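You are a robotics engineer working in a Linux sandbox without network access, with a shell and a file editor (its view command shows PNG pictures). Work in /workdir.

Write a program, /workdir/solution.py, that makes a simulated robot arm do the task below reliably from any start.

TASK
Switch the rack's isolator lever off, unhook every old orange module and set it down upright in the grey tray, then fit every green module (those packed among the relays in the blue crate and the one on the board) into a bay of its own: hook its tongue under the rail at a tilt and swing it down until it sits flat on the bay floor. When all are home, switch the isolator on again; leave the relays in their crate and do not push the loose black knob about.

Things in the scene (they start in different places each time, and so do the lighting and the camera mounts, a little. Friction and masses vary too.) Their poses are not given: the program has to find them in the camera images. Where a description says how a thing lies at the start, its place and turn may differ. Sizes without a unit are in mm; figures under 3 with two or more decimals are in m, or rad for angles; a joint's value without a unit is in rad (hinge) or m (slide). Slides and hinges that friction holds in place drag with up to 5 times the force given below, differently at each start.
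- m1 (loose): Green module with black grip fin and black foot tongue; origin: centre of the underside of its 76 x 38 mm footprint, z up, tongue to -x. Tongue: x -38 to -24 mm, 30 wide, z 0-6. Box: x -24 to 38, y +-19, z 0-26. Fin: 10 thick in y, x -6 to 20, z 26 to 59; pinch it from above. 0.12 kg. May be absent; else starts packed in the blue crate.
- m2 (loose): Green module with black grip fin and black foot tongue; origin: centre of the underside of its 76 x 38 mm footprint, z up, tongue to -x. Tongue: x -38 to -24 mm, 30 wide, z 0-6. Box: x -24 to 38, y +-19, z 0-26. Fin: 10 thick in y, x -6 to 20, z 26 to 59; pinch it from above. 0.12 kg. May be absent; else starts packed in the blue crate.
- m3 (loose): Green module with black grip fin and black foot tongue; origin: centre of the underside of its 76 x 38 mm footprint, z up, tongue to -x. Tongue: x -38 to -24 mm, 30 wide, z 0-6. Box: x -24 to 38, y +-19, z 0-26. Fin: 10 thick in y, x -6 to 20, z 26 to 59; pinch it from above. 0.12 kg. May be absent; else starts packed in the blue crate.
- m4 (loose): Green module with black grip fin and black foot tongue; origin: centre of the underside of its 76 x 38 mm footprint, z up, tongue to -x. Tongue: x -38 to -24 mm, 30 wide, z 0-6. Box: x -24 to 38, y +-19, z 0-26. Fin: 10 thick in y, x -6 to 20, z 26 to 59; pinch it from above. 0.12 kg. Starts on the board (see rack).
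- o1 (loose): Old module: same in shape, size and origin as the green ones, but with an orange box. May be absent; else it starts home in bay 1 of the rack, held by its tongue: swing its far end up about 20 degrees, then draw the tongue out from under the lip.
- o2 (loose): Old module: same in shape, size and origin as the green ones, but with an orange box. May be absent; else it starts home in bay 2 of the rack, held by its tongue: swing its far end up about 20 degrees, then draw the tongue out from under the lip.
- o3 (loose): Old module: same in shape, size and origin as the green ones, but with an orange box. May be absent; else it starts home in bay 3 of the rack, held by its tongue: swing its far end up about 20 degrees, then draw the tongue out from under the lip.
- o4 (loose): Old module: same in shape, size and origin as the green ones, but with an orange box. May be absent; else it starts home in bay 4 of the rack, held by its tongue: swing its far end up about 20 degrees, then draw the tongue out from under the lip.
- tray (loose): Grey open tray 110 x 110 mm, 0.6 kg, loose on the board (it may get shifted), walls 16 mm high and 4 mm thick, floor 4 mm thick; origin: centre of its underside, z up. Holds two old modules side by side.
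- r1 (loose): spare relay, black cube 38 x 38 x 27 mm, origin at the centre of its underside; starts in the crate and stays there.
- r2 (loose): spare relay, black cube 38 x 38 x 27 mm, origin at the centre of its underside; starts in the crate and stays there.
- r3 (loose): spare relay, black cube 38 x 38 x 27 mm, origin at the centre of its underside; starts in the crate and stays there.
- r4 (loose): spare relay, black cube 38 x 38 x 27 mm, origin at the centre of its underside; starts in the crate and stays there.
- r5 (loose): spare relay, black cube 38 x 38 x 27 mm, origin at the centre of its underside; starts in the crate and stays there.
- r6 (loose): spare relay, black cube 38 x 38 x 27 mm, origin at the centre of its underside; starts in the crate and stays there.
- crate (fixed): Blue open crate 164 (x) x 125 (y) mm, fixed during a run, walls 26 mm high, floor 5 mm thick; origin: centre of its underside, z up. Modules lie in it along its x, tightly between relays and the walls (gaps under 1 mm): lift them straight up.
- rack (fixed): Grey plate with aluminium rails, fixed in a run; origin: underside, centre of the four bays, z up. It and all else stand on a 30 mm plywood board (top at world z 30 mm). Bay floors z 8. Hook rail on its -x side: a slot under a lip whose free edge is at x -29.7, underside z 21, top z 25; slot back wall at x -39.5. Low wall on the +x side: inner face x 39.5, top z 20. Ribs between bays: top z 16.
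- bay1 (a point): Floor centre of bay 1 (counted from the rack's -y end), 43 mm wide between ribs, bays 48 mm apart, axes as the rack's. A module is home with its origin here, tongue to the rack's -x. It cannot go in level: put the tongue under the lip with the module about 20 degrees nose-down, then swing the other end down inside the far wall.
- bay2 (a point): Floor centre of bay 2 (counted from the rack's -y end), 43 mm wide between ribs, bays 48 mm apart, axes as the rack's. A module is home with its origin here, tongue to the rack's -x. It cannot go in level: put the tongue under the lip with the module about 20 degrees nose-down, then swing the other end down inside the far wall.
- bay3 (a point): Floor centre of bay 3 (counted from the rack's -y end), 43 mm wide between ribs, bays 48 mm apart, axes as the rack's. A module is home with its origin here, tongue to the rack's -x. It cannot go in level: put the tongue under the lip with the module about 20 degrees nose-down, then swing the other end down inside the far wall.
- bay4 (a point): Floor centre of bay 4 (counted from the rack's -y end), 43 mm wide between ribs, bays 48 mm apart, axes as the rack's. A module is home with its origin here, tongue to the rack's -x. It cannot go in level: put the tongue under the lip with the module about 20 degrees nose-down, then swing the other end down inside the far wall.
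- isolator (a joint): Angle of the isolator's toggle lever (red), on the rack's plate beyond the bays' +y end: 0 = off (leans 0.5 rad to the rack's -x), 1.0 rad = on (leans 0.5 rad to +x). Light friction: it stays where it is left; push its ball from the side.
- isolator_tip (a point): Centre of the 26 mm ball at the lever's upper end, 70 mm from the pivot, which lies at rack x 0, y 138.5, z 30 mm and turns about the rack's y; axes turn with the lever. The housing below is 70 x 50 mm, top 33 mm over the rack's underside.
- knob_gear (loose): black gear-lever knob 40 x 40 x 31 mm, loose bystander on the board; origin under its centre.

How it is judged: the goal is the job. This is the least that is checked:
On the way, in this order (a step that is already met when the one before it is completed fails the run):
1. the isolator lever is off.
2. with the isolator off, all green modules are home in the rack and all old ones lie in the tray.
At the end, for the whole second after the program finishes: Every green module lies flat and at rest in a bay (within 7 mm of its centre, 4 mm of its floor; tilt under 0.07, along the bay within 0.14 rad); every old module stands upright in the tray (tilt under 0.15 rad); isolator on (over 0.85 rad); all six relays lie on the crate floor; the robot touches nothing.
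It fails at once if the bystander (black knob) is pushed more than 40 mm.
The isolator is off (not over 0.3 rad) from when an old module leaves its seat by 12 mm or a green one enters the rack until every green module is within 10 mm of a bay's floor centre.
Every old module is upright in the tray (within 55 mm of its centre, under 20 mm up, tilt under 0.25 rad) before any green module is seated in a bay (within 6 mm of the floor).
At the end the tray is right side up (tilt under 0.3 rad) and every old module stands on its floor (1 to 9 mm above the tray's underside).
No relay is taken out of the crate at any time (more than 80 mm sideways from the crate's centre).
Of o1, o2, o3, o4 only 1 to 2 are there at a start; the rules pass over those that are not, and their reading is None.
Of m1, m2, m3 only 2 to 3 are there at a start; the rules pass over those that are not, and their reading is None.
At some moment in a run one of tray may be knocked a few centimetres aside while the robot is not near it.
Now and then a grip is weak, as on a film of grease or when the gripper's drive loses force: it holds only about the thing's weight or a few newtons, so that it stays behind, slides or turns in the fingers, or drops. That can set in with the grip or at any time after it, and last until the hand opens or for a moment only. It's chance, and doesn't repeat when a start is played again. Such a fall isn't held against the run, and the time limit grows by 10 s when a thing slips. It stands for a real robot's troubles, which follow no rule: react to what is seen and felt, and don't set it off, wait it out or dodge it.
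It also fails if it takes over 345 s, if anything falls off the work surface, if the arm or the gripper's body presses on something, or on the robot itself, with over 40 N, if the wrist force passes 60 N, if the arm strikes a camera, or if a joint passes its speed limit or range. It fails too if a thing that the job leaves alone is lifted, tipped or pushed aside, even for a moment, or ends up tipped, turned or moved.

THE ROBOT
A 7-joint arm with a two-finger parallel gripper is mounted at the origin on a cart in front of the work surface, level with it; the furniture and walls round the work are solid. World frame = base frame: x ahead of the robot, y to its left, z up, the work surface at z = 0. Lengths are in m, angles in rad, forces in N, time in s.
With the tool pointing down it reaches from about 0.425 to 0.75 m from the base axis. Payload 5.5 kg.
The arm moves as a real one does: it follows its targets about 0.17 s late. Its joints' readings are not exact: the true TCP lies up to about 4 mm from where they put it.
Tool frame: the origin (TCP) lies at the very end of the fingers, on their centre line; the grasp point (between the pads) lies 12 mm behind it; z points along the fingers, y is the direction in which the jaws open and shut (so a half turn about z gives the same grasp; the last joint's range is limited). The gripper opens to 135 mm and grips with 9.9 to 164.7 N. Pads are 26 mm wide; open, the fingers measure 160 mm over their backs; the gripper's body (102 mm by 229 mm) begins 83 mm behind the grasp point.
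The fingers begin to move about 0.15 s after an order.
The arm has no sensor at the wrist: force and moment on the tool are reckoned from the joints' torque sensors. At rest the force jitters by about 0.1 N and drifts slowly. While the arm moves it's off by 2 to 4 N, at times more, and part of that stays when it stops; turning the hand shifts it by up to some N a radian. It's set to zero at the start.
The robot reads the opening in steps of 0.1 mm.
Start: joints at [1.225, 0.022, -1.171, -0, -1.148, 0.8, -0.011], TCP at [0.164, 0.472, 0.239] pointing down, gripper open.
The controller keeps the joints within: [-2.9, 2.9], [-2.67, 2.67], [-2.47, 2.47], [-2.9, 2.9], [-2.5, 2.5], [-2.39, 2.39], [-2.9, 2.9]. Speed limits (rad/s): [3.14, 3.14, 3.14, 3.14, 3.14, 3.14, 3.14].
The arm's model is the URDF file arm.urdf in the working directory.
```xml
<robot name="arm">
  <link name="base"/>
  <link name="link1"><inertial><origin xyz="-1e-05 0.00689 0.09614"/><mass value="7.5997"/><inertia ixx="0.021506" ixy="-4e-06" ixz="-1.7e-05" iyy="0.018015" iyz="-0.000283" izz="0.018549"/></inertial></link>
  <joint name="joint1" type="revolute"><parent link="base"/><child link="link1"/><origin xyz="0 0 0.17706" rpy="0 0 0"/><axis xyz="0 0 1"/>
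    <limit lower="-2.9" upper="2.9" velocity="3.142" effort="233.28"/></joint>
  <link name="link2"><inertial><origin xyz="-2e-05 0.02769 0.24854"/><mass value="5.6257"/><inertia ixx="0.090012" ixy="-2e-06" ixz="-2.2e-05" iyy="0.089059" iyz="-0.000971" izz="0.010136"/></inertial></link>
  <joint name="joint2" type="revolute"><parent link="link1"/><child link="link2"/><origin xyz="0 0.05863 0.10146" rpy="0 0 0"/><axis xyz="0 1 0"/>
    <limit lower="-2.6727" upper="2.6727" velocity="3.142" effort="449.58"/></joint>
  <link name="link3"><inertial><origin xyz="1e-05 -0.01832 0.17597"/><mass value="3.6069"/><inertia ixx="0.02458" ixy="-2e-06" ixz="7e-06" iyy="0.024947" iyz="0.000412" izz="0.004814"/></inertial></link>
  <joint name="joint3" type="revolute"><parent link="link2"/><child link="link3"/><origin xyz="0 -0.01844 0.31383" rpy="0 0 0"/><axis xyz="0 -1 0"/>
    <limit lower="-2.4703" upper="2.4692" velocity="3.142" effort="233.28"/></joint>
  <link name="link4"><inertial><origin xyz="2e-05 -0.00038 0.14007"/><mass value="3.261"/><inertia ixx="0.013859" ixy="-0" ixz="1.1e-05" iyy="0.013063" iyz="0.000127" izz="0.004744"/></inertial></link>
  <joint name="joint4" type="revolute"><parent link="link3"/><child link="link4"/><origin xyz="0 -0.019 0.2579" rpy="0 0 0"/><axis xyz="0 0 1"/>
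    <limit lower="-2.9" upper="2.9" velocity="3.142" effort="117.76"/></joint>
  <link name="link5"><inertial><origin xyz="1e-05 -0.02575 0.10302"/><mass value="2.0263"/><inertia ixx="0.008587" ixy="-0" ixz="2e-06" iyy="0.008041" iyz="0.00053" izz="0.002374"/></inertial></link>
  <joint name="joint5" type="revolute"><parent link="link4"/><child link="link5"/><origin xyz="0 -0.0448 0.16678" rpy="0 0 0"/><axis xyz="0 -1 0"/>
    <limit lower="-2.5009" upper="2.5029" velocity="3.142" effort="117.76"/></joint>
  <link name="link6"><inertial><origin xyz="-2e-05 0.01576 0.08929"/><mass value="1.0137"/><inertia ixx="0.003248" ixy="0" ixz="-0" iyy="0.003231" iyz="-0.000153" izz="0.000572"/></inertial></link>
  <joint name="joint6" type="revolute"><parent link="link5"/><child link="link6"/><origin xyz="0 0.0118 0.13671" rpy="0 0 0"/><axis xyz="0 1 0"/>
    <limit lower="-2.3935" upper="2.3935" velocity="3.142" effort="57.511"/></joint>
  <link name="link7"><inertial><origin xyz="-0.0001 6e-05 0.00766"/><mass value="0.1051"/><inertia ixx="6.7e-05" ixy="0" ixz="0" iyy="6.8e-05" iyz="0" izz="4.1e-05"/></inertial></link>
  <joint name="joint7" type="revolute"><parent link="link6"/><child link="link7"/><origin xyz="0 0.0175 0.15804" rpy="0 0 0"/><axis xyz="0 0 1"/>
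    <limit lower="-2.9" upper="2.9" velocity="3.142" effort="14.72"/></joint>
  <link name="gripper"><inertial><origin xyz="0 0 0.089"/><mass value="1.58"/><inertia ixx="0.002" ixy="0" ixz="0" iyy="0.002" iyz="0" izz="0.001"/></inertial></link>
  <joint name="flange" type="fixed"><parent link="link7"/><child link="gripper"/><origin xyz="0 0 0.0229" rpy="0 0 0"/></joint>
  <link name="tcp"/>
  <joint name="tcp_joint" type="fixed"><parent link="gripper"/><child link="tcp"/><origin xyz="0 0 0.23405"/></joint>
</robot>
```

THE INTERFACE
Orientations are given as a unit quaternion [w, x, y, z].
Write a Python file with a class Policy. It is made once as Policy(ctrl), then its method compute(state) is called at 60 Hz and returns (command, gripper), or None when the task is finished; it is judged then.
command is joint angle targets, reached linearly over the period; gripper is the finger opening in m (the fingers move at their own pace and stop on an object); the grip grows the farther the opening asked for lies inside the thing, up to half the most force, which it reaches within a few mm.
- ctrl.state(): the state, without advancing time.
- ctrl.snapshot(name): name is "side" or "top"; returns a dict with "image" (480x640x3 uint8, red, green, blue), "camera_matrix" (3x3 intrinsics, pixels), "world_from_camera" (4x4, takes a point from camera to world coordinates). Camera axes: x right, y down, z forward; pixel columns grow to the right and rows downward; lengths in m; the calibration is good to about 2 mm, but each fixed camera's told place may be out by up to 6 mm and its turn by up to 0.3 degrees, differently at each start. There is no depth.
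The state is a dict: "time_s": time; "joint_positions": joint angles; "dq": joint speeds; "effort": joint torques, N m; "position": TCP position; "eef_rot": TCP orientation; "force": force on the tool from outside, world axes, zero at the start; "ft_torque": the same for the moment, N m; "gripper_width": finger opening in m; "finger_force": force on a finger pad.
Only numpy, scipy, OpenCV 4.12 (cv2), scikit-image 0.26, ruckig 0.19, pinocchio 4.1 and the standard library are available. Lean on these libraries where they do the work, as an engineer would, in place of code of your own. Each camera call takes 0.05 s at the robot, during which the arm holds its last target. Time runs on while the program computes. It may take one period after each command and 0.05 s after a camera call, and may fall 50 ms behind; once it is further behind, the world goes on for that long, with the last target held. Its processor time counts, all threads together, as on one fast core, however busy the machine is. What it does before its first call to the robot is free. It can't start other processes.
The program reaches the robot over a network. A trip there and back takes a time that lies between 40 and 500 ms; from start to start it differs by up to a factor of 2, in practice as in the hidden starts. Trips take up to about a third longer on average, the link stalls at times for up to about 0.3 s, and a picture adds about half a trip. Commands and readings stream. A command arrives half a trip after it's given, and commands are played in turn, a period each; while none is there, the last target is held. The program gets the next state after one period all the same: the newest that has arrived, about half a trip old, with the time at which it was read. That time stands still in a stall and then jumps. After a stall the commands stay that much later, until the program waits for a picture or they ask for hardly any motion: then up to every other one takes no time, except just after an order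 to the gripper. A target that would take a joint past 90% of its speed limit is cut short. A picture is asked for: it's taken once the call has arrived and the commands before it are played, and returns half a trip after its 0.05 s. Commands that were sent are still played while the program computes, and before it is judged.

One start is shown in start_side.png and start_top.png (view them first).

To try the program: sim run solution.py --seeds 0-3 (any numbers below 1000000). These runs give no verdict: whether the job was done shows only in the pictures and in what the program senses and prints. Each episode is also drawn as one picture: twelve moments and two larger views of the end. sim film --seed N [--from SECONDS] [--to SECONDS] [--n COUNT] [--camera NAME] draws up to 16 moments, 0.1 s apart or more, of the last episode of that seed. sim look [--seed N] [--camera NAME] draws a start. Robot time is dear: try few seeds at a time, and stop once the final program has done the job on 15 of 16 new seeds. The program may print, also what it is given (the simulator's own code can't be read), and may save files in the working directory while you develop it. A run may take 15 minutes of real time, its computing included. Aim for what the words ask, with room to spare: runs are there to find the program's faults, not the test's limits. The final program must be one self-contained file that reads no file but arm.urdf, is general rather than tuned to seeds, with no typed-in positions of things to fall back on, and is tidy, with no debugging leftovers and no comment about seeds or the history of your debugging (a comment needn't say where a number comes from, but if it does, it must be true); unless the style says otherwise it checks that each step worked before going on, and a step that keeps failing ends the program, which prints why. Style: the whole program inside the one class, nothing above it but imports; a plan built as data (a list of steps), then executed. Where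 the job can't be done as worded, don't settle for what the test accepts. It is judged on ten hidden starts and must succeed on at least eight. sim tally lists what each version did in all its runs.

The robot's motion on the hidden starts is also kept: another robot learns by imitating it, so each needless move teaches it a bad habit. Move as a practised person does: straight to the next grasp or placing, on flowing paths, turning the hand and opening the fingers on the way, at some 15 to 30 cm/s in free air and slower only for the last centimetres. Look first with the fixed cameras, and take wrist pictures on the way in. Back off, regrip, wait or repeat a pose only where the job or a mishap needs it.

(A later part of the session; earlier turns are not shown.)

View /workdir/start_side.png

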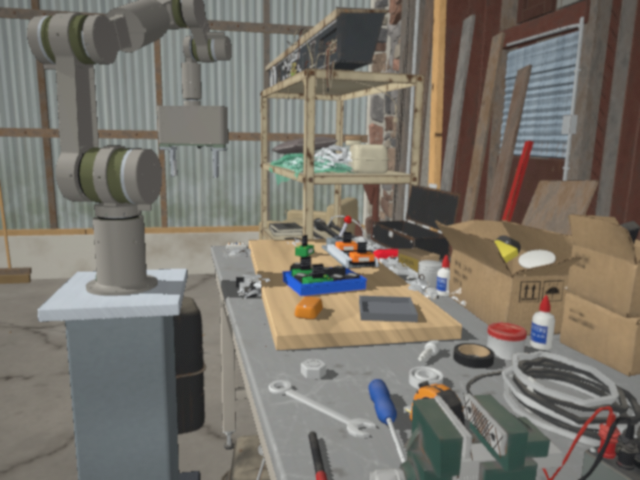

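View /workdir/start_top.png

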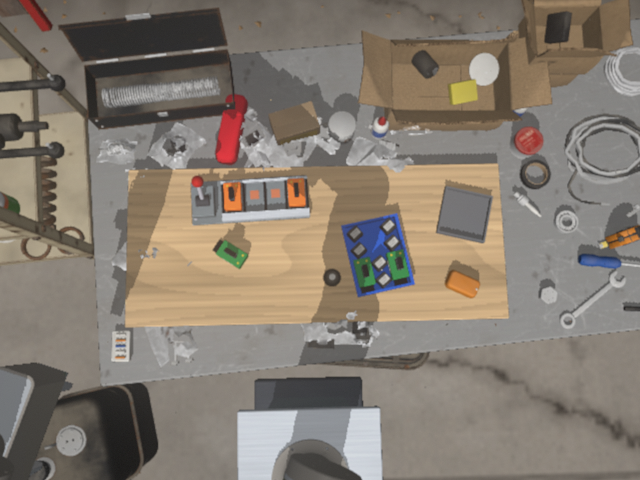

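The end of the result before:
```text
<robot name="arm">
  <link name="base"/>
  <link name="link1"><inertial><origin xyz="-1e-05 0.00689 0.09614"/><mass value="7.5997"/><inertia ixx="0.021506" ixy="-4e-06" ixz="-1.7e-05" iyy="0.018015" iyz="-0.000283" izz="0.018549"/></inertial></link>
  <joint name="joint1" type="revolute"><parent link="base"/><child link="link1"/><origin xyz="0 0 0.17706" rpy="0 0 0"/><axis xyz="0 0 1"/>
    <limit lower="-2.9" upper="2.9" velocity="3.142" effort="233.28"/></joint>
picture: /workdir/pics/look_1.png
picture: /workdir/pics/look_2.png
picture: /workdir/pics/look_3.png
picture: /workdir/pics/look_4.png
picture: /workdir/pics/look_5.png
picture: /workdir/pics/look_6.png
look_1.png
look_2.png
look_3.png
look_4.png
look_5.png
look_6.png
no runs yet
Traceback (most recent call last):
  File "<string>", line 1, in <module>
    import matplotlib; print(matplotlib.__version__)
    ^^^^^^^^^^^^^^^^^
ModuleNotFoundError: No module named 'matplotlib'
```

```bash
cd /workdir; python -c "
import cv2,numpy as np
ims=[cv2.imread(f'pics/look_{i}.png') for i in range(1,7)]
print([i.shape for i in ims])
cv2.imwrite('pics/m.png',np.vstack([np.hstack(ims[0:2]),np.hstack(ims[2:4])]))
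"
```

View /workdir/pics/m.png

View /workdir/pics/look_6.png

```text
[(480, 640, 3), (480, 640, 3), (480, 640, 3), (480, 640, 3), (480, 640, 3), (480, 640, 3)]
```

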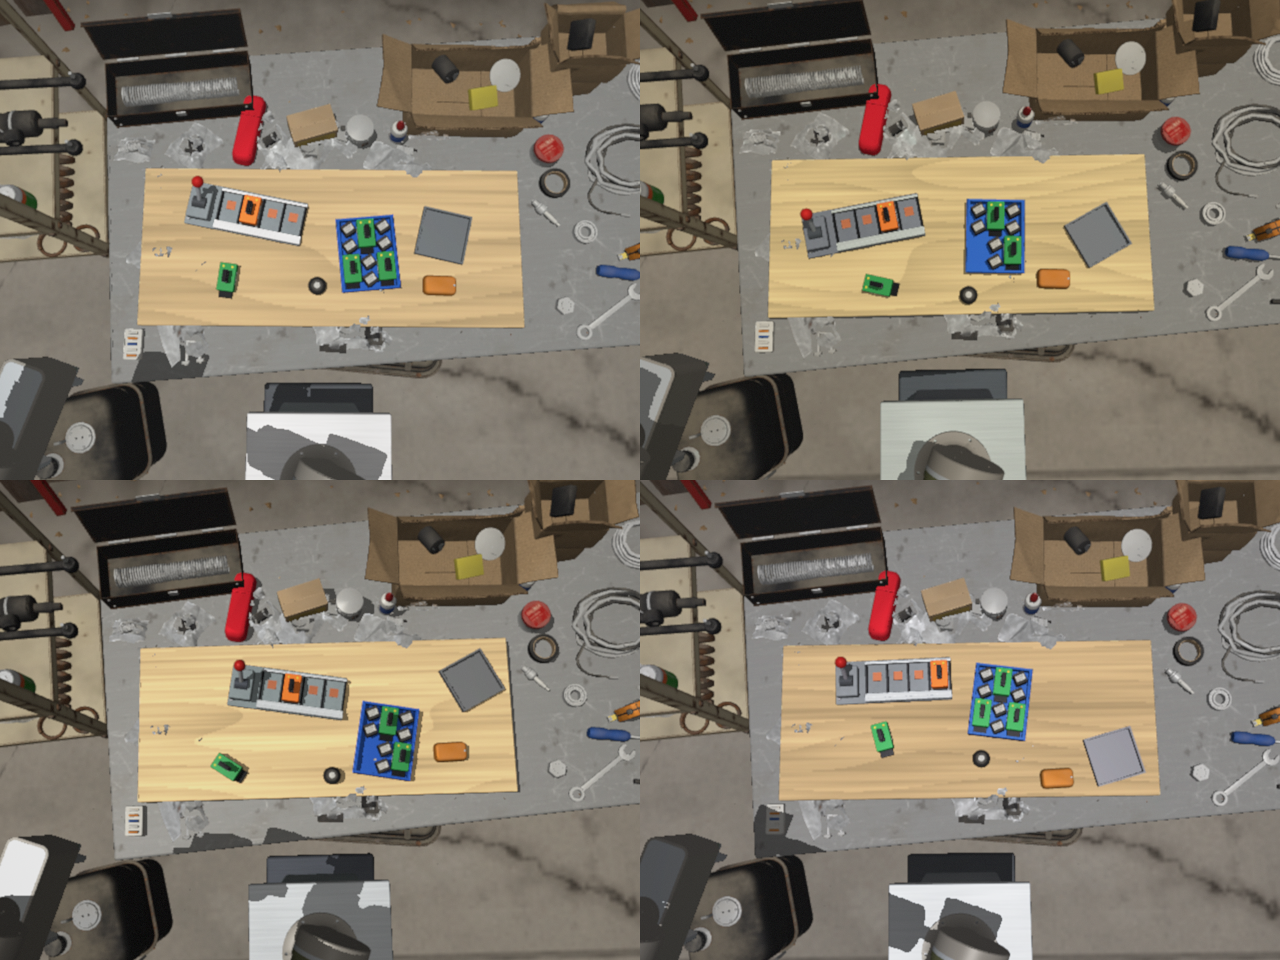

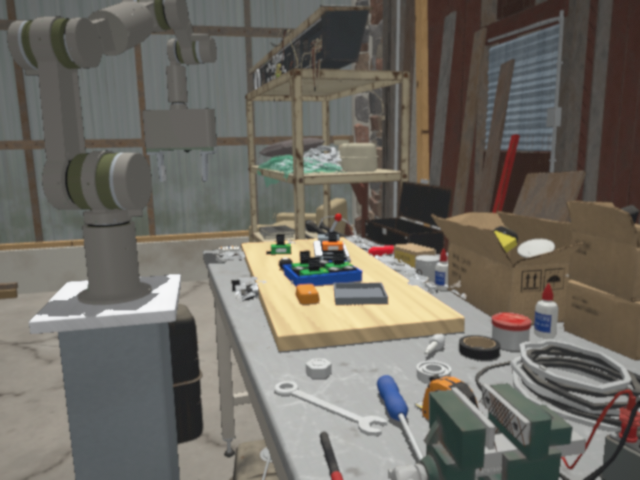

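```bash
cd /workdir; mkdir -p d; cat > probe.py <<'E'
import numpy as np, pickle, os, time
class Policy:
    def __init__(s, ctrl):
        s.c=ctrl; st=ctrl.state(); print(st)
        out={'st':st,'top':[],'side':[]}
        for i in range(3):
            for n in('top','side'):
                out[n].append(ctrl.snapshot(n)); print(ctrl.state()['time_s'])
        print({k:v for k,v in out['top'][0].items() if k!='image'},{k:v for k,v in out['side'][0].items() if k!='image'})
        k=len([f for f in os.listdir('d') if f.startswith('p')])
        pickle.dump(out,open(f'd/p{time.time():.3f}.pkl','wb'))
    def compute(s,st): return None
E
time sim run probe.py --seeds 0-1; ls d pics
```

```text
seed 0: ran (3.9 s)
  peaks (forces smoothed over 0.04 s; joint_speed as a share of its limit): {'wrist_N': 0.04, 'joint_speed': 0.0}
  printed:
    {'time_s': 0.0, 'joint_positions': array([ 1.22458900e+00,  2.29717433e-02, -1.17154736e+00,  7.94299133e-05,
           -1.14815224e+00,  8.00174737e-01, -1.13794159e-02]), 'dq': array([-0.00139342, -0.00059542, -0.001157  , -0.00014383,  0.00094528,
            0.00252312,  0.00035423]), 'effort': array([-5.97002001e-03, -5.25585421e+01,  4.71568662e+01, -1.74539947e+00,
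            5.81272875e+00, -4.51305829e-02,  5.75785637e-03]), 'position': array([0.16414847, 0.47192487, 0.23797709]), 'eef_rot': array([-5.35948972e-04, -5.79405171e-01,  8.15039418e-01, -3.26936466e-04]), 'force': array([0., 0., 0.]), 'ft_torque': array([-0.00150987, -0.00097664, -0.00227108]), 'finger_force': 0.0, 'gripper_width': 0.1352}
    0.2667
    0.7167
    1.15
    1.5917
    2.0167
    2.4667
    {'camera_matrix': array([[616.6923034 ,   0.        , 318.90228808],
           [  0.        , 616.6923034 , 237.99194259],
           [  0.        ,   0.        ,   1.        ]]), 'world_from_camera': array([[ 0.00261074, -0.98656269,  0.1633623 ,  0.31286323],
           [-0.99999417, -0.00293544, -0.00174626,  0.00449485],
           [ 0.00220234, -0.16335679, -0.9865646 ,  1.41067408],
           [ 0.        ,  0.        ,  0.        ,  1.        ]])} {'camera_matrix': array([[502.67824286,   0.        , 317.36026406],
           [  0.        , 502.67824286, 236.26716747],
           [  0.        ,   0.        ,   1.        ]]), 'world_from_camera': array([[ 0.97513388, -0.06219623,  0.21270998,  0.23230703],
           [-0.22045779, -0.17421407,  0.95971236, -1.28107234],
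           [-0.02263342, -0.98274162, -0.18359368,  0.35761012],
           [ 0.        ,  0.        ,  0.        ,  1.        ]])}
seed 1: ran (2.84 s)
  peaks (forces smoothed over 0.04 s; joint_speed as a share of its limit): {'wrist_N': 0.04, 'joint_speed': 0.0}
  printed:
    {'time_s': 0.0, 'joint_positions': array([ 1.22460234e+00,  2.29839669e-02, -1.17156596e+00,  6.61534475e-05,
           -1.14814847e+00,  8.00210016e-01, -1.14057794e-02]), 'dq': array([-1.18540882e-03, -6.71464225e-05,  1.55689228e-03,  1.08674188e-03,
            1.12384015e-03,  1.44338941e-03,  7.61754817e-04]), 'effort': array([-5.15199130e-03, -5.25524552e+01,  4.71597924e+01, -1.73815369e+00,
            5.81815089e+00, -4.27927828e-02,  5.66255172e-03]), 'position': array([0.1641418 , 0.47190606, 0.2379624 ]), 'eef_rot': array([-5.58039921e-04, -5.79419348e-01,  8.15029316e-01, -3.49772286e-04]), 'force': array([0., 0., 0.]), 'ft_torque': array([ 0.00224112, -0.00512759,  0.00151705]), 'finger_force': 0.0, 'gripper_width': 0.1352}
    0.1833
    0.4333
    0.6917
    0.9667
    1.2
    1.4667
    {'camera_matrix': array([[616.6923034 ,   0.        , 318.90228808],
           [  0.        , 616.6923034 , 237.99194259],
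           [  0.        ,   0.        ,   1.        ]]), 'world_from_camera': array([[-0.01913667, -0.9900977 ,  0.13906954,  0.31263946],
           [-0.9998089 ,  0.0183947 , -0.0066187 , -0.00619574],
           [ 0.00399502, -0.13916962, -0.9902605 ,  1.40619033],
           [ 0.        ,  0.        ,  0.        ,  1.        ]])} {'camera_matrix': array([[502.67824286,   0.        , 317.36026406],
           [  0.        , 502.67824286, 236.26716747],
           [  0.        ,   0.        ,   1.        ]]), 'world_from_camera': array([[ 0.97804431, -0.05538646,  0.20090212,  0.24988934],
           [-0.20811883, -0.20979537,  0.95533892, -1.27608074],
           [-0.01076451, -0.97617531, -0.21671613,  0.38081268],
           [ 0.        ,  0.        ,  0.        ,  1.        ]])}
2 run
d:
p1799223925.317.pkl
p1799223926.013.pkl

pics:
look_1.png
look_2.png
look_3.png
look_4.png
look_5.png
look_6.png
m.png

real	0m6.181s
user	0m0.028s
sys	0m0.004s
```

```bash
cd /workdir; python -c "
import cv2,numpy as np,pickle,glob
fs=sorted(glob.glob('d/p*.pkl'))
o=[]
for f in fs:
    d=pickle.load(open(f,'rb'))
    a,b=d['top'][0]['image'].astype(float),d['top'][1]['image'].astype(float)
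    print(np.std(a-b)/1.414, np.abs(d['top'][0]['world_from_camera']-d['top'][1]['world_from_camera']).max())
    o.append(cv2.resize(d['top'][0]['image'][160:320,150:500,::-1],None,fx=4.5,fy=4.5,interpolation=cv2.INTER_CUBIC))
cv2.imwrite('pics/m.png',np.vstack(o))
d=pickle.load(open(fs[0],'rb'))
cv2.imwrite('pics/m2.png',cv2.resize(d['side'][0]['image'][90:330,130:430,::-1],None,fx=4.5,fy=4.5,interpolation=cv2.INTER_CUBIC))
"
```

View /workdir/pics/m.png

View /workdir/pics/m2.png

```text
0.8026946892171559 0.0
0.7732350818252611 0.0
```

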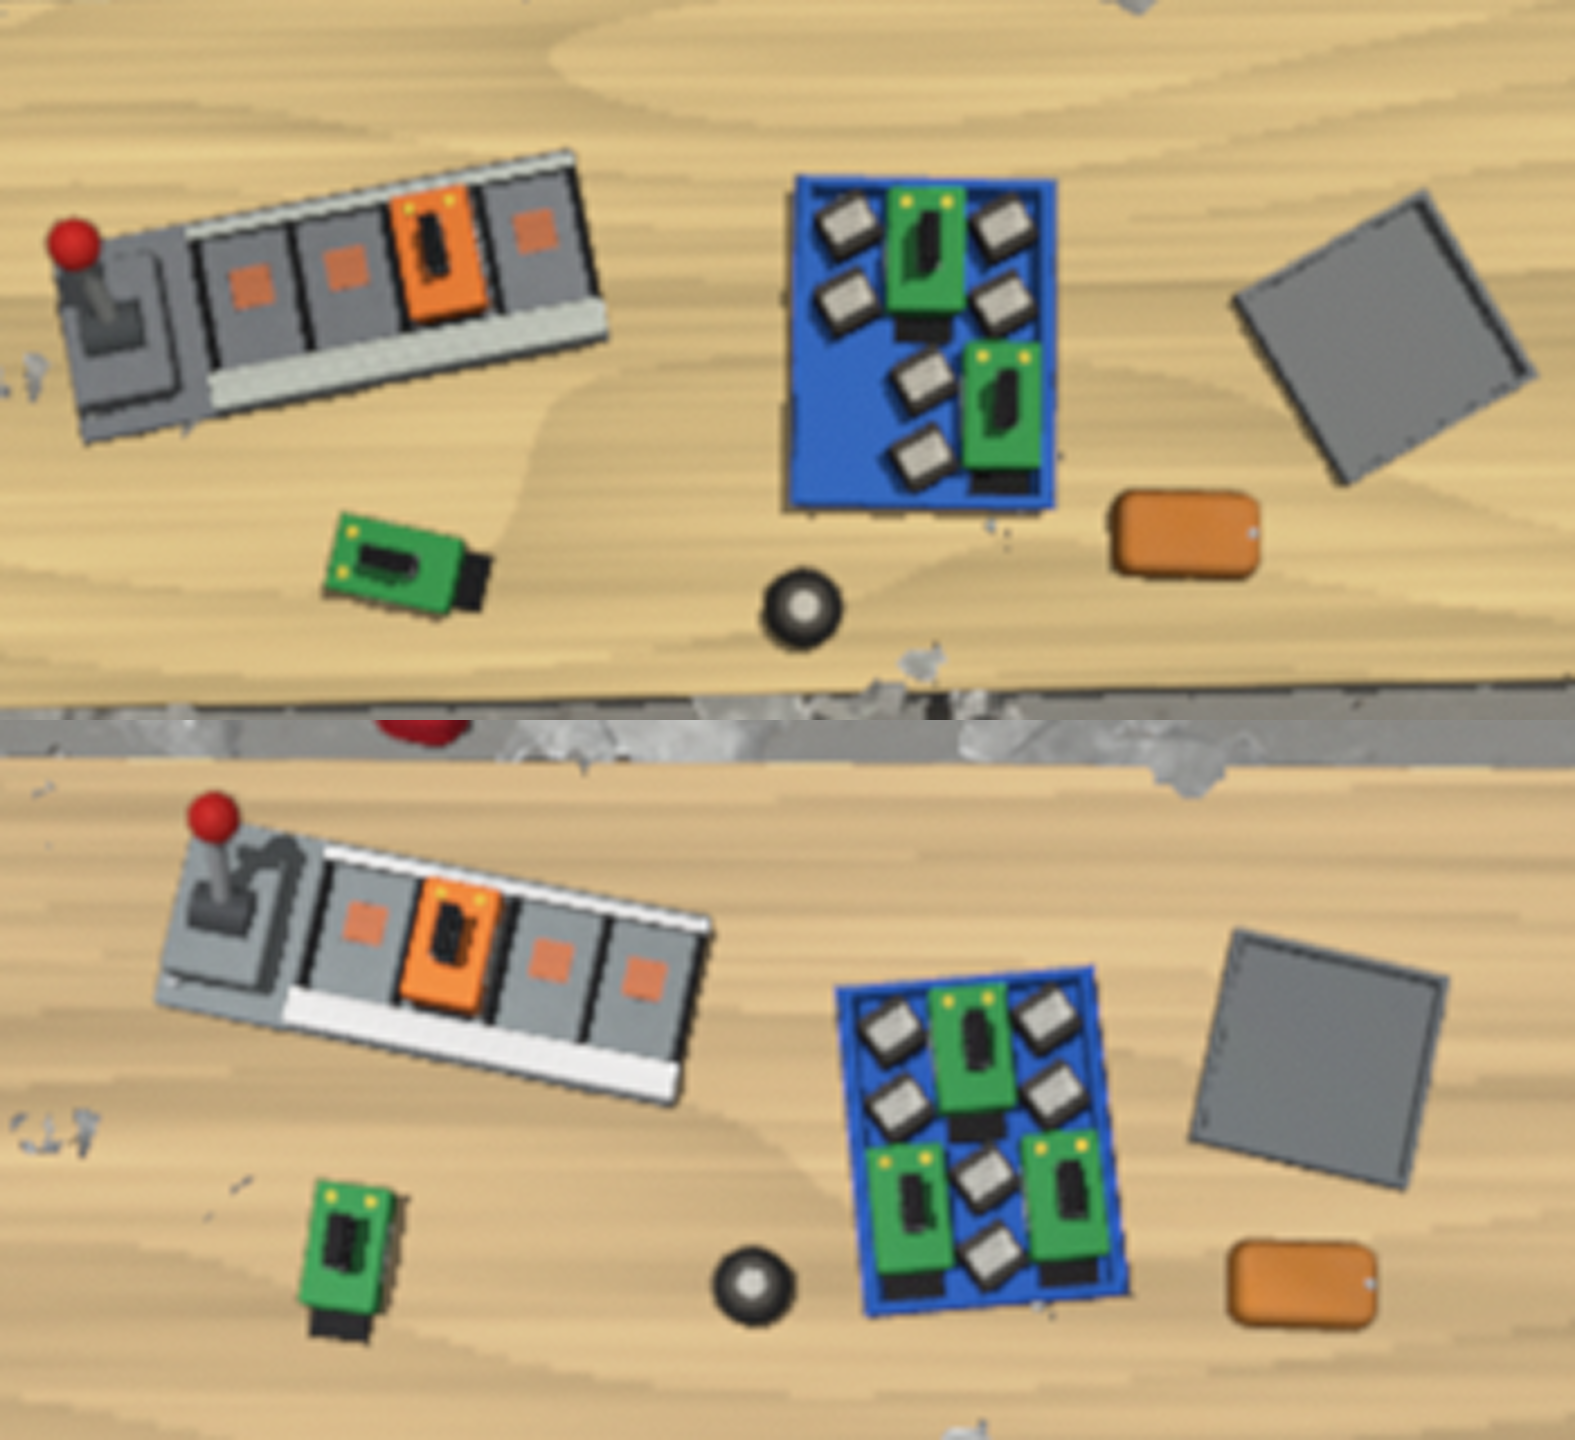

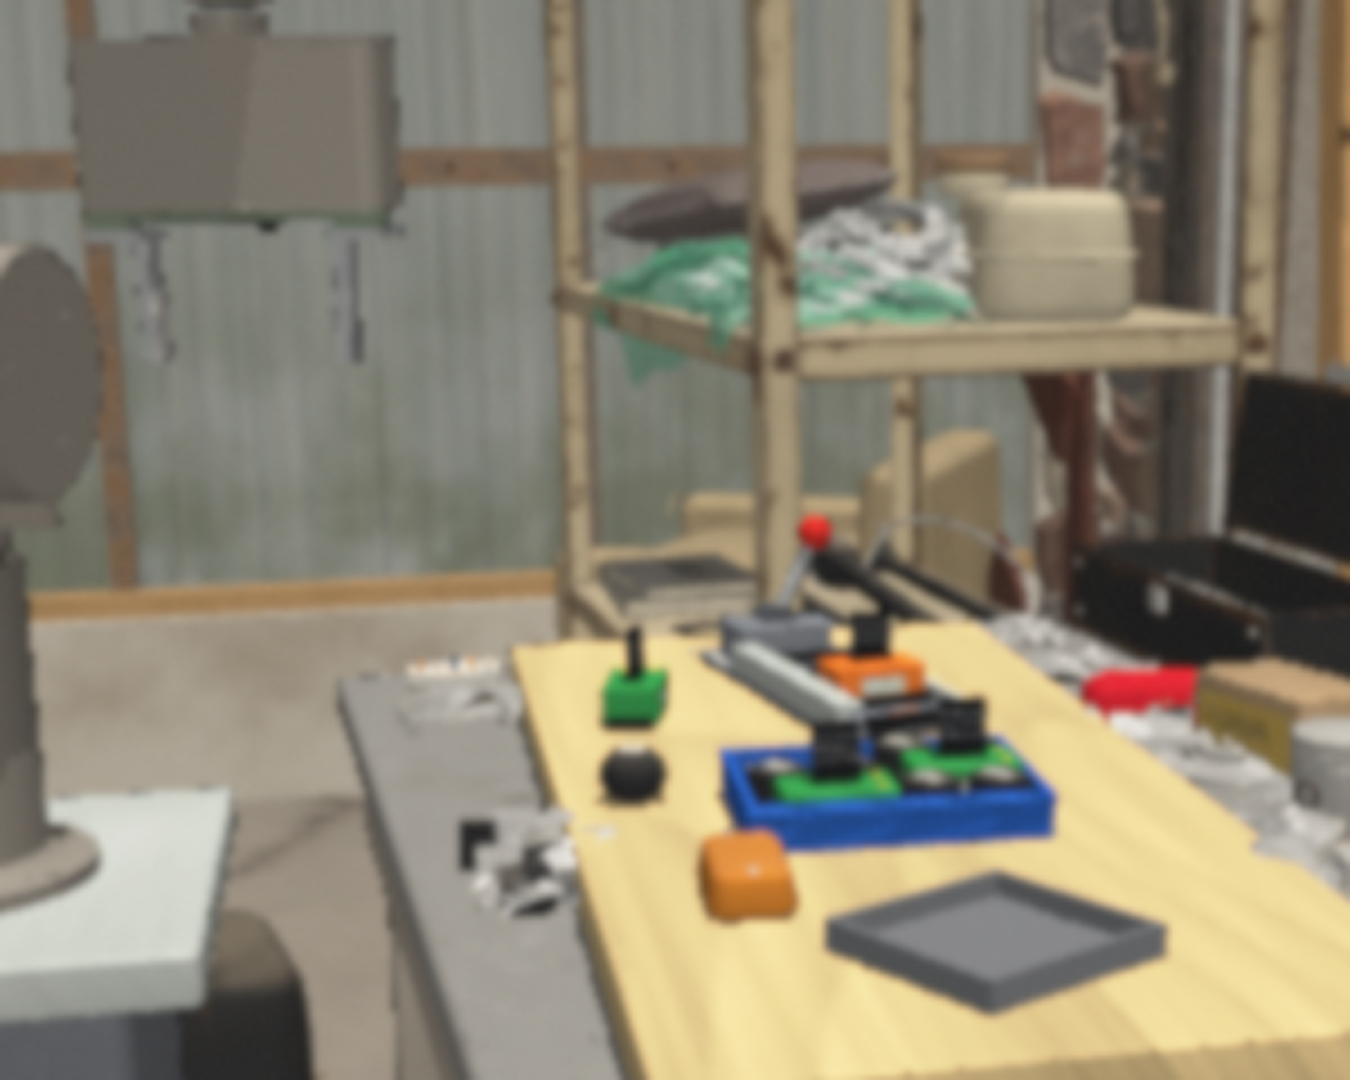

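```bash
cd /workdir; cat > base.py <<'E'
import numpy as np, pickle, time, pinocchio as pin
from scipy.spatial.transform import Rotation as Rot
from scipy.ndimage import convolve1d
class Base:
    def __init__(s, ctrl):
        s.model=pin.buildModelFromUrdf('arm.urdf'); s.data=s.model.createData(); s.fid=s.model.getFrameId('tcp')
        s.c=ctrl; s.st=ctrl.state(); s.q=np.array(s.st['joint_positions']); s.q0=s.q.copy()
        T=s.fk(s.q); H=T[:3,:3]@np.diag([-1,1,-1.])
        s.pose=np.r_[T[:3,3],np.arctan2(H[1,0],H[0,0]),0,0.135]
        s.log=[]; s.pics=[]; s.g=s.run(); s.tag=''
    def fk(s,q):
        pin.framesForwardKinematics(s.model,s.data,q); return s.data.oMf[s.fid].homogeneous.copy()
    def ik(s,p,q):
        R=Rot.from_euler('ZY',[p[3],-p[4]]).as_matrix()@np.diag([-1,1,-1.]); q=q.copy(); free=[0,1,2,3,4,6]
        for _ in range(20):
            T=s.fk(q); e=np.r_[p[:3]-T[:3,3],pin.log3(R@T[:3,:3].T)]
            if np.abs(e).max()<1e-6: break
            J=pin.computeFrameJacobian(s.model,s.data,q,s.fid,pin.LOCAL_WORLD_ALIGNED)[:,free]
            q[free]+=np.linalg.solve(J.T@J+1e-6*np.eye(6),J.T@e)
        return q
    def move(s,*wps,win=25):
        P=[s.pose[None]]; a=s.pose
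        for p,v in wps:
            p=np.array(p,float); n=max(1,int(60*max(np.linalg.norm(p[:3]-a[:3])/v,np.abs(p[3:5]-a[3:5]).max()/(v*5))))
            P.append(np.linspace(a,p,n+1)[1:]); a=p
        P=np.vstack(P); P=np.pad(P,((win//2,win//2),(0,0)),'edge'); k=np.hanning(win+2)[1:-1]
        for p in convolve1d(P,k/k.sum(),axis=0,mode='nearest'):
            s.pose=p; s.q=s.ik(p,s.q); yield
    def wait(s,t):
        for _ in range(int(t*60)): yield
    def snap(s,*names):
        d={n:s.c.snapshot(n) for n in names or('top','side')}; d['st']=s.c.state(); d['pose']=s.pose.copy(); d['tag']=s.tag; s.pics.append(d); return d
    def compute(s,st):
        s.st=st
        try: next(s.g)
        except StopIteration:
            f=f'd/e{time.time():.3f}.pkl'; pickle.dump(dict(log=s.log,pics=s.pics),open(f,'wb')); print(f); return None
        s.log.append(dict(st,pose=s.pose.copy(),q=s.q.copy(),tag=s.tag)); return s.q,s.pose[5]
E
cat base.py > e1.py; cat >> e1.py <<'E'
class Policy(Base):
    def run(s):
        s.snap()
        for p in [(0.55,0.30,0.17,0,0,0.03),(0.68,0.2,0.17,0,0,0.0),(0.65,0.1,0.17,0,0.35,0.03),(0.55,-0.1,0.15,0,0,0.06),(0.55,-0.3,0.15,1.2,0,0.06),(0.55,-0.3,0.15,-0.4,0,0.135)]:
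            yield from s.move((p,0.25)); yield from s.wait(0.8); s.snap()
E
sim run e1.py --seeds 0
python - <<'E'
import pickle,glob,cv2,numpy as np
d=pickle.load(open(sorted(glob.glob('d/e*'))[-1],'rb'))
P=d['pics'][1:]
for n in('top','side'):
    im=[p[n]['image'][:,:,::-1] for p in P]
    cv2.imwrite(f'pics/{n}.png',np.vstack([np.hstack(im[:3]),np.hstack(im[3:])]))
np.set_printoptions(precision=4,suppress=True,linewidth=200)
for l in d['log'][::12]: print(round(l['time_s'],2),l['pose'][:3],(l['position']-l['pose'][:3])*1000,l['force'].round(1),l['ft_torque'].round(2),round(l['pose'][5],3),l['gripper_width'])
for p in P: print(p['st']['joint_positions'])
E
```

View /workdir/pics/top.png

View /workdir/pics/side.png

```text
seed 0: ran (20.67 s)
  peaks (forces smoothed over 0.04 s; joint_speed as a share of its limit): {'wrist_N': 1.99, 'joint_speed': 0.86}
  printed:
    d/e1799224064.921.pkl
seed 0 drawn, picture: /workdir/pics/film_3_0.png
1 run
0.0 [0.1641 0.4719 0.238 ] [0. 0. 0.] [0. 0. 0.] [-0. -0. -0.] 0.135 0.1352
0.95 [0.1714 0.4687 0.2367] [-7.2961  3.2405  1.2672] [-0.  -0.2  0. ] [-0.03  0.   -0.01] 0.133 0.1352
1.13 [0.2095 0.4517 0.23  ] [-45.4163  20.2089   7.9887] [ 0.1 -0.1  0. ] [-0.02 -0.01 -0.  ] 0.123 0.1352
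1.32 [0.2549 0.4315 0.222 ] [-86.6603  39.9274  16.9633] [-3.   1.8  0.4] [0.26 0.42 0.01] 0.11 0.13454999999999998
1.52 [0.3003 0.4112 0.214 ] [-102.7677   47.2565   19.5217] [-1.6  1.1  0.4] [0.13 0.23 0.  ] 0.098 0.12779
1.75 [0.3457 0.391  0.206 ] [-98.8631  45.8023  19.3786] [ 0.3  1.2 -2.2] [0.25 0.04 0.04] 0.086 0.11374999999999999
1.95 [0.3911 0.3708 0.198 ] [-103.8409   48.6511   24.3992] [ 0.8  1.5 -0.5] [ 0.28 -0.05  0.06] 0.073 0.10335
2.12 [0.4365 0.3506 0.19  ] [-113.4878   50.6744   23.2476] [-0.  -0.2 -1.3] [ 0.02  0.03 -0.02] 0.061 0.09320999999999999
2.32 [0.4819 0.3303 0.182 ] [-114.854    50.064    21.8221] [ 1.5 -0.9 -0.3] [-0.17 -0.23  0.04] 0.049 0.08085999999999999
2.53 [0.5265 0.3105 0.1741] [-111.79     48.8802   21.5666] [ 0.3 -1.2  0.3] [-0.2  -0.1   0.02] 0.036 0.06785999999999999
2.72 [0.5492 0.3003 0.1701] [-93.0546  40.7041  18.5292] [ 1.3 -0.8 -1.5] [-0.1  -0.17  0.05] 0.03 0.056549999999999996
2.94 [0.55 0.3  0.17] [-43.0895  18.652   10.1072] [ 3.5 -2.2  0.5] [-0.38 -0.53  0.15] 0.03 0.042769999999999996
3.15 [0.55 0.3  0.17] [-8.7401  4.218   4.1913] [ 3.1 -4.5 -1.2] [-0.67 -0.43  0.12] 0.03 0.03224
3.33 [0.55 0.3  0.17] [-0.1797  1.4375  1.7803] [ 2.2 -2.9  0.1] [-0.47 -0.32  0.12] 0.03 0.030029999999999998
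3.53 [0.55 0.3  0.17] [0.1    0.5641 0.5382] [ 1.2 -2.3  0.3] [-0.4  -0.17  0.07] 0.03 0.030029999999999998
4.67 [0.5504 0.2997 0.17  ] [-0.4101  0.3122 -0.0058] [ 1.4 -2.5 -0.2] [-0.4  -0.21  0.09] 0.03 0.030029999999999998
4.86 [0.5678 0.2863 0.17  ] [-17.8044  13.6976   0.0079] [ 1.3 -2.5 -0.2] [-0.4  -0.22  0.09] 0.026 0.030029999999999998
5.08 [0.6067 0.2564 0.17  ] [-55.8716  43.0975   0.095 ] [ 1.  -2.4  0.1] [-0.4  -0.2   0.12] 0.017 0.030029999999999998
5.26 [0.6466 0.2257 0.17  ] [-83.4201  64.7971   0.3351] [ 1.9 -3.2  0. ] [-0.54 -0.33  0.15] 0.008 0.02821
5.47 [0.6764 0.2028 0.17  ] [-81.2764  63.3694   0.4605] [ 1.3 -1.7 -0.3] [-0.26 -0.25  0.11] 0.001 0.020929999999999997
5.68 [0.68 0.2  0.17] [-43.1993  34.6374   0.9464] [ 1.9 -4.2 -1.2] [-0.64 -0.29  0.12] 0.0 0.011439999999999999
5.88 [0.68 0.2  0.17] [-11.1129   8.916    0.5323] [ 4.3 -4.2 -0.3] [-0.59 -0.64  0.18] 0.0 0.0029899999999999996
6.07 [0.68 0.2  0.17] [-1.6056  0.5508 -0.2717] [ 2.7 -2.2 -1.1] [-0.27 -0.44  0.13] 0.0 0.00052
6.28 [0.68 0.2  0.17] [-0.0548  0.084   0.0875] [ 2.6 -2.3 -1.8] [-0.28 -0.45  0.16] 0.0 0.00052
7.32 [0.68 0.2  0.17] [-0.0368  0.0891  0.0121] [ 2.6 -2.  -1.6] [-0.24 -0.44  0.14] 0.0 0.00052
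7.52 [0.677  0.1901 0.17  ] [ 2.9028  9.9551 -0.0159] [ 2.6 -2.  -1.6] [-0.24 -0.45  0.15] 0.003 0.00052
7.67 [0.6644 0.148  0.17  ] [15.5574 52.0827 -0.0096] [ 2.7 -2.  -1.6] [-0.23 -0.46  0.15] 0.016 0.00052
7.9 [0.6523 0.1077 0.17  ] [23.2441 87.8072 -4.5076] [ 4.7 -0.8 -0.3] [-0.2  -0.72  0.22] 0.028 0.0007799999999999999
8.1 [0.65 0.1  0.17] [21.0721 67.3185 -0.7634] [ 4.7 -0.8 -0. ] [-0.16 -0.52  0.18] 0.03 0.008969999999999999
8.32 [0.65 0.1  0.17] [ 8.1378 20.5964  1.1614] [ 2.1 -4.   1.4] [-0.61  0.01  0.02] 0.03 0.02353
8.52 [0.65 0.1  0.17] [ 0.8341  3.9191 -1.2419] [ 3.4 -3.2  0.9] [-0.55 -0.06  0.04] 0.03 0.029639999999999996
8.68 [0.65 0.1  0.17] [-0.0229  1.245  -1.1865] [ 2.9 -2.7  0.6] [-0.43  0.1   0.02] 0.03 0.030029999999999998
8.88 [0.65 0.1  0.17] [-0.1451  0.386  -0.4644] [ 3.2 -2.1  0.6] [-0.35  0.06  0.05] 0.03 0.030029999999999998
10.03 [0.6472 0.0945 0.1694] [2.6996 5.5091 0.535 ] [ 2.7 -3.1  0.9] [-0.52  0.15 -0.01] 0.031 0.030029999999999998
10.22 [0.6292 0.0585 0.1658] [20.7081 41.5007  4.1352] [ 2.7 -3.   0.9] [-0.52  0.14 -0.02] 0.036 0.030029999999999998
10.4 [0.6066 0.0132 0.1613] [42.9389 81.6173  8.0023] [4.9 0.1 2.3] [-0.13 -0.21  0.15] 0.043 0.030159999999999996
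10.63 [ 0.584  -0.0321  0.1568] [49.4078 94.7767 11.7213] [ 4.4 -2.8  0.9] [-0.47 -0.18  0.09] 0.05 0.03406
10.78 [ 0.5617 -0.0766  0.1523] [ 56.0029 107.6196  12.9647] [ 3.4 -2.1  1.3] [-0.35 -0.2   0.12] 0.056 0.038869999999999995
11.03 [ 0.5504 -0.0992  0.1501] [39.1743 74.2743  9.6048] [ 3.2 -2.3 -0.2] [-0.29 -0.25  0.12] 0.06 0.047319999999999994
11.22 [ 0.55 -0.1   0.15] [18.1557 33.4404  5.4606] [ 3.1 -3.4 -0.4] [-0.48 -0.38  0.15] 0.06 0.05381999999999999
11.43 [ 0.55 -0.1   0.15] [3.1946 6.7747 2.089 ] [ 3.7 -3.3 -1.4] [-0.4  -0.61  0.21] 0.06 0.059019999999999996
11.62 [ 0.55 -0.1   0.15] [0.6625 1.845  0.6724] [ 3.3 -2.  -0.1] [-0.29 -0.55  0.17] 0.06 0.05993
11.83 [ 0.55 -0.1   0.15] [0.3726 1.4284 0.1648] [ 4.  -2.3 -0.4] [-0.34 -0.66  0.21] 0.06 0.060059999999999995
12.91 [ 0.55   -0.1004  0.15  ] [-0.0509  0.195  -0.0044] [ 4.9 -2.1 -0.8] [-0.29 -0.84  0.26] 0.06 0.060059999999999995
13.11 [ 0.55   -0.1187  0.15  ] [-0.0456 18.5212 -0.0034] [ 5.  -2.1 -0.8] [-0.3  -0.84  0.26] 0.06 0.060059999999999995
13.31 [ 0.55   -0.1596  0.15  ] [-0.1459 59.0192  0.0011] [ 3.3 -2.  -1.2] [-0.31 -0.59  0.23] 0.06 0.060059999999999995
13.51 [ 0.55   -0.2018  0.15  ] [ 0.2046 87.0683  0.1007] [ 2.6 -0.3 -0. ] [-0.11 -0.45  0.13] 0.06 0.060059999999999995
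13.72 [ 0.55   -0.2439  0.15  ] [ 0.1821 93.5859  0.1135] [ 3.4 -0.5 -1.5] [-0.02 -0.6   0.17] 0.06 0.060059999999999995
13.92 [ 0.55   -0.2841  0.15  ] [ 0.2689 94.9688  0.2038] [ 1.3 -1.8 -1.3] [-0.21 -0.22  0.05] 0.06 0.060059999999999995
14.08 [ 0.55   -0.2998  0.15  ] [ 0.2688 75.9084  0.2401] [1.2 0.6 0.2] [ 0.11 -0.21  0.07] 0.06 0.060059999999999995
14.31 [ 0.55 -0.3   0.15] [ 0.1342 29.8485  0.2577] [ 0.1  1.  -0.5] [0.23 0.   0.07] 0.06 0.060059999999999995
14.52 [ 0.55 -0.3   0.15] [-0.4175  4.373  -0.0485] [-0.5  0.3 -0.3] [0.11 0.08 0.03] 0.06 0.060059999999999995
14.72 [ 0.55 -0.3   0.15] [-0.326   0.0134  0.0219] [-0.7  1.4 -1.7] [0.32 0.18 0.04] 0.06 0.060059999999999995
14.89 [ 0.55 -0.3   0.15] [-0.1664 -0.231   0.0815] [-0.3  1.2 -1.4] [0.26 0.1  0.04] 0.06 0.060059999999999995
15.98 [ 0.55 -0.3   0.15] [-0.2205 -0.3795  0.0258] [-0.5  1.  -1.5] [0.23 0.14 0.03] 0.06 0.060059999999999995
16.18 [ 0.55 -0.3   0.15] [-0.2424 -0.3774  0.0075] [-0.5  1.  -1.5] [0.23 0.13 0.03] 0.067 0.060059999999999995
16.39 [ 0.55 -0.3   0.15] [-0.2354 -0.3892  0.0066] [-0.6  0.8 -1.7] [0.23 0.16 0.02] 0.079 0.060189999999999994
16.57 [ 0.55 -0.3   0.15] [-0.2294 -0.3804  0.0082] [ 0.5  1.8 -1.1] [ 0.35 -0.04  0.09] 0.091 0.06344
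16.79 [ 0.55 -0.3   0.15] [-0.2335 -0.3844  0.0076] [ 1.   0.6 -2.3] [ 0.21 -0.11  0.07] 0.102 0.07228
16.98 [ 0.55 -0.3   0.15] [-0.236  -0.3914  0.0125] [ 2.  -0.3 -0.4] [-0.   -0.3   0.08] 0.114 0.08281
17.18 [ 0.55 -0.3   0.15] [-0.2284 -0.3865  0.0151] [ 1.8 -0.7 -1. ] [-0.05 -0.29  0.09] 0.126 0.09412
17.38 [ 0.55 -0.3   0.15] [-0.2422 -0.3714 -0.0049] [ 3.3 -2.9 -0.9] [-0.4  -0.55  0.17] 0.134 0.10659999999999999
17.57 [ 0.55 -0.3   0.15] [-0.2387 -0.3794  0.0167] [ 2.7 -2.3 -2.8] [-0.27 -0.49  0.17] 0.135 0.11739
17.79 [ 0.55 -0.3   0.15] [-0.2355 -0.3912  0.0102] [ 2.5 -2.8  0.1] [-0.42 -0.42  0.15] 0.135 0.13013
17.98 [ 0.55 -0.3   0.15] [-0.2219 -0.3796  0.0144] [ 3.4 -4.4  0. ] [-0.71 -0.58  0.26] 0.135 0.13468
18.14 [ 0.55 -0.3   0.15] [-0.2325 -0.385   0.011 ] [ 4.1 -3.9  0.1] [-0.61 -0.69  0.27] 0.135 0.13493999999999998
[ 0.4903  0.3872 -0.9189  0.0001 -1.0353  0.8002  0.4903]
[ 0.2781  0.8224 -0.2895  0.0001 -1.2296  0.8002  0.278 ]
[ 0.1918 -0.0986 -1.6118 -0.0682 -0.4848  0.8003  0.1997]
[-0.1906  0.1347 -1.2688  0.0002 -0.9379  0.8002 -0.19  ]
[-0.5084  0.3688 -0.9909 -0.0009 -0.9817  0.8002 -1.7084]
[-0.5084  0.3688 -0.9909  0.0001 -0.9817  0.8002 -0.1084]
```

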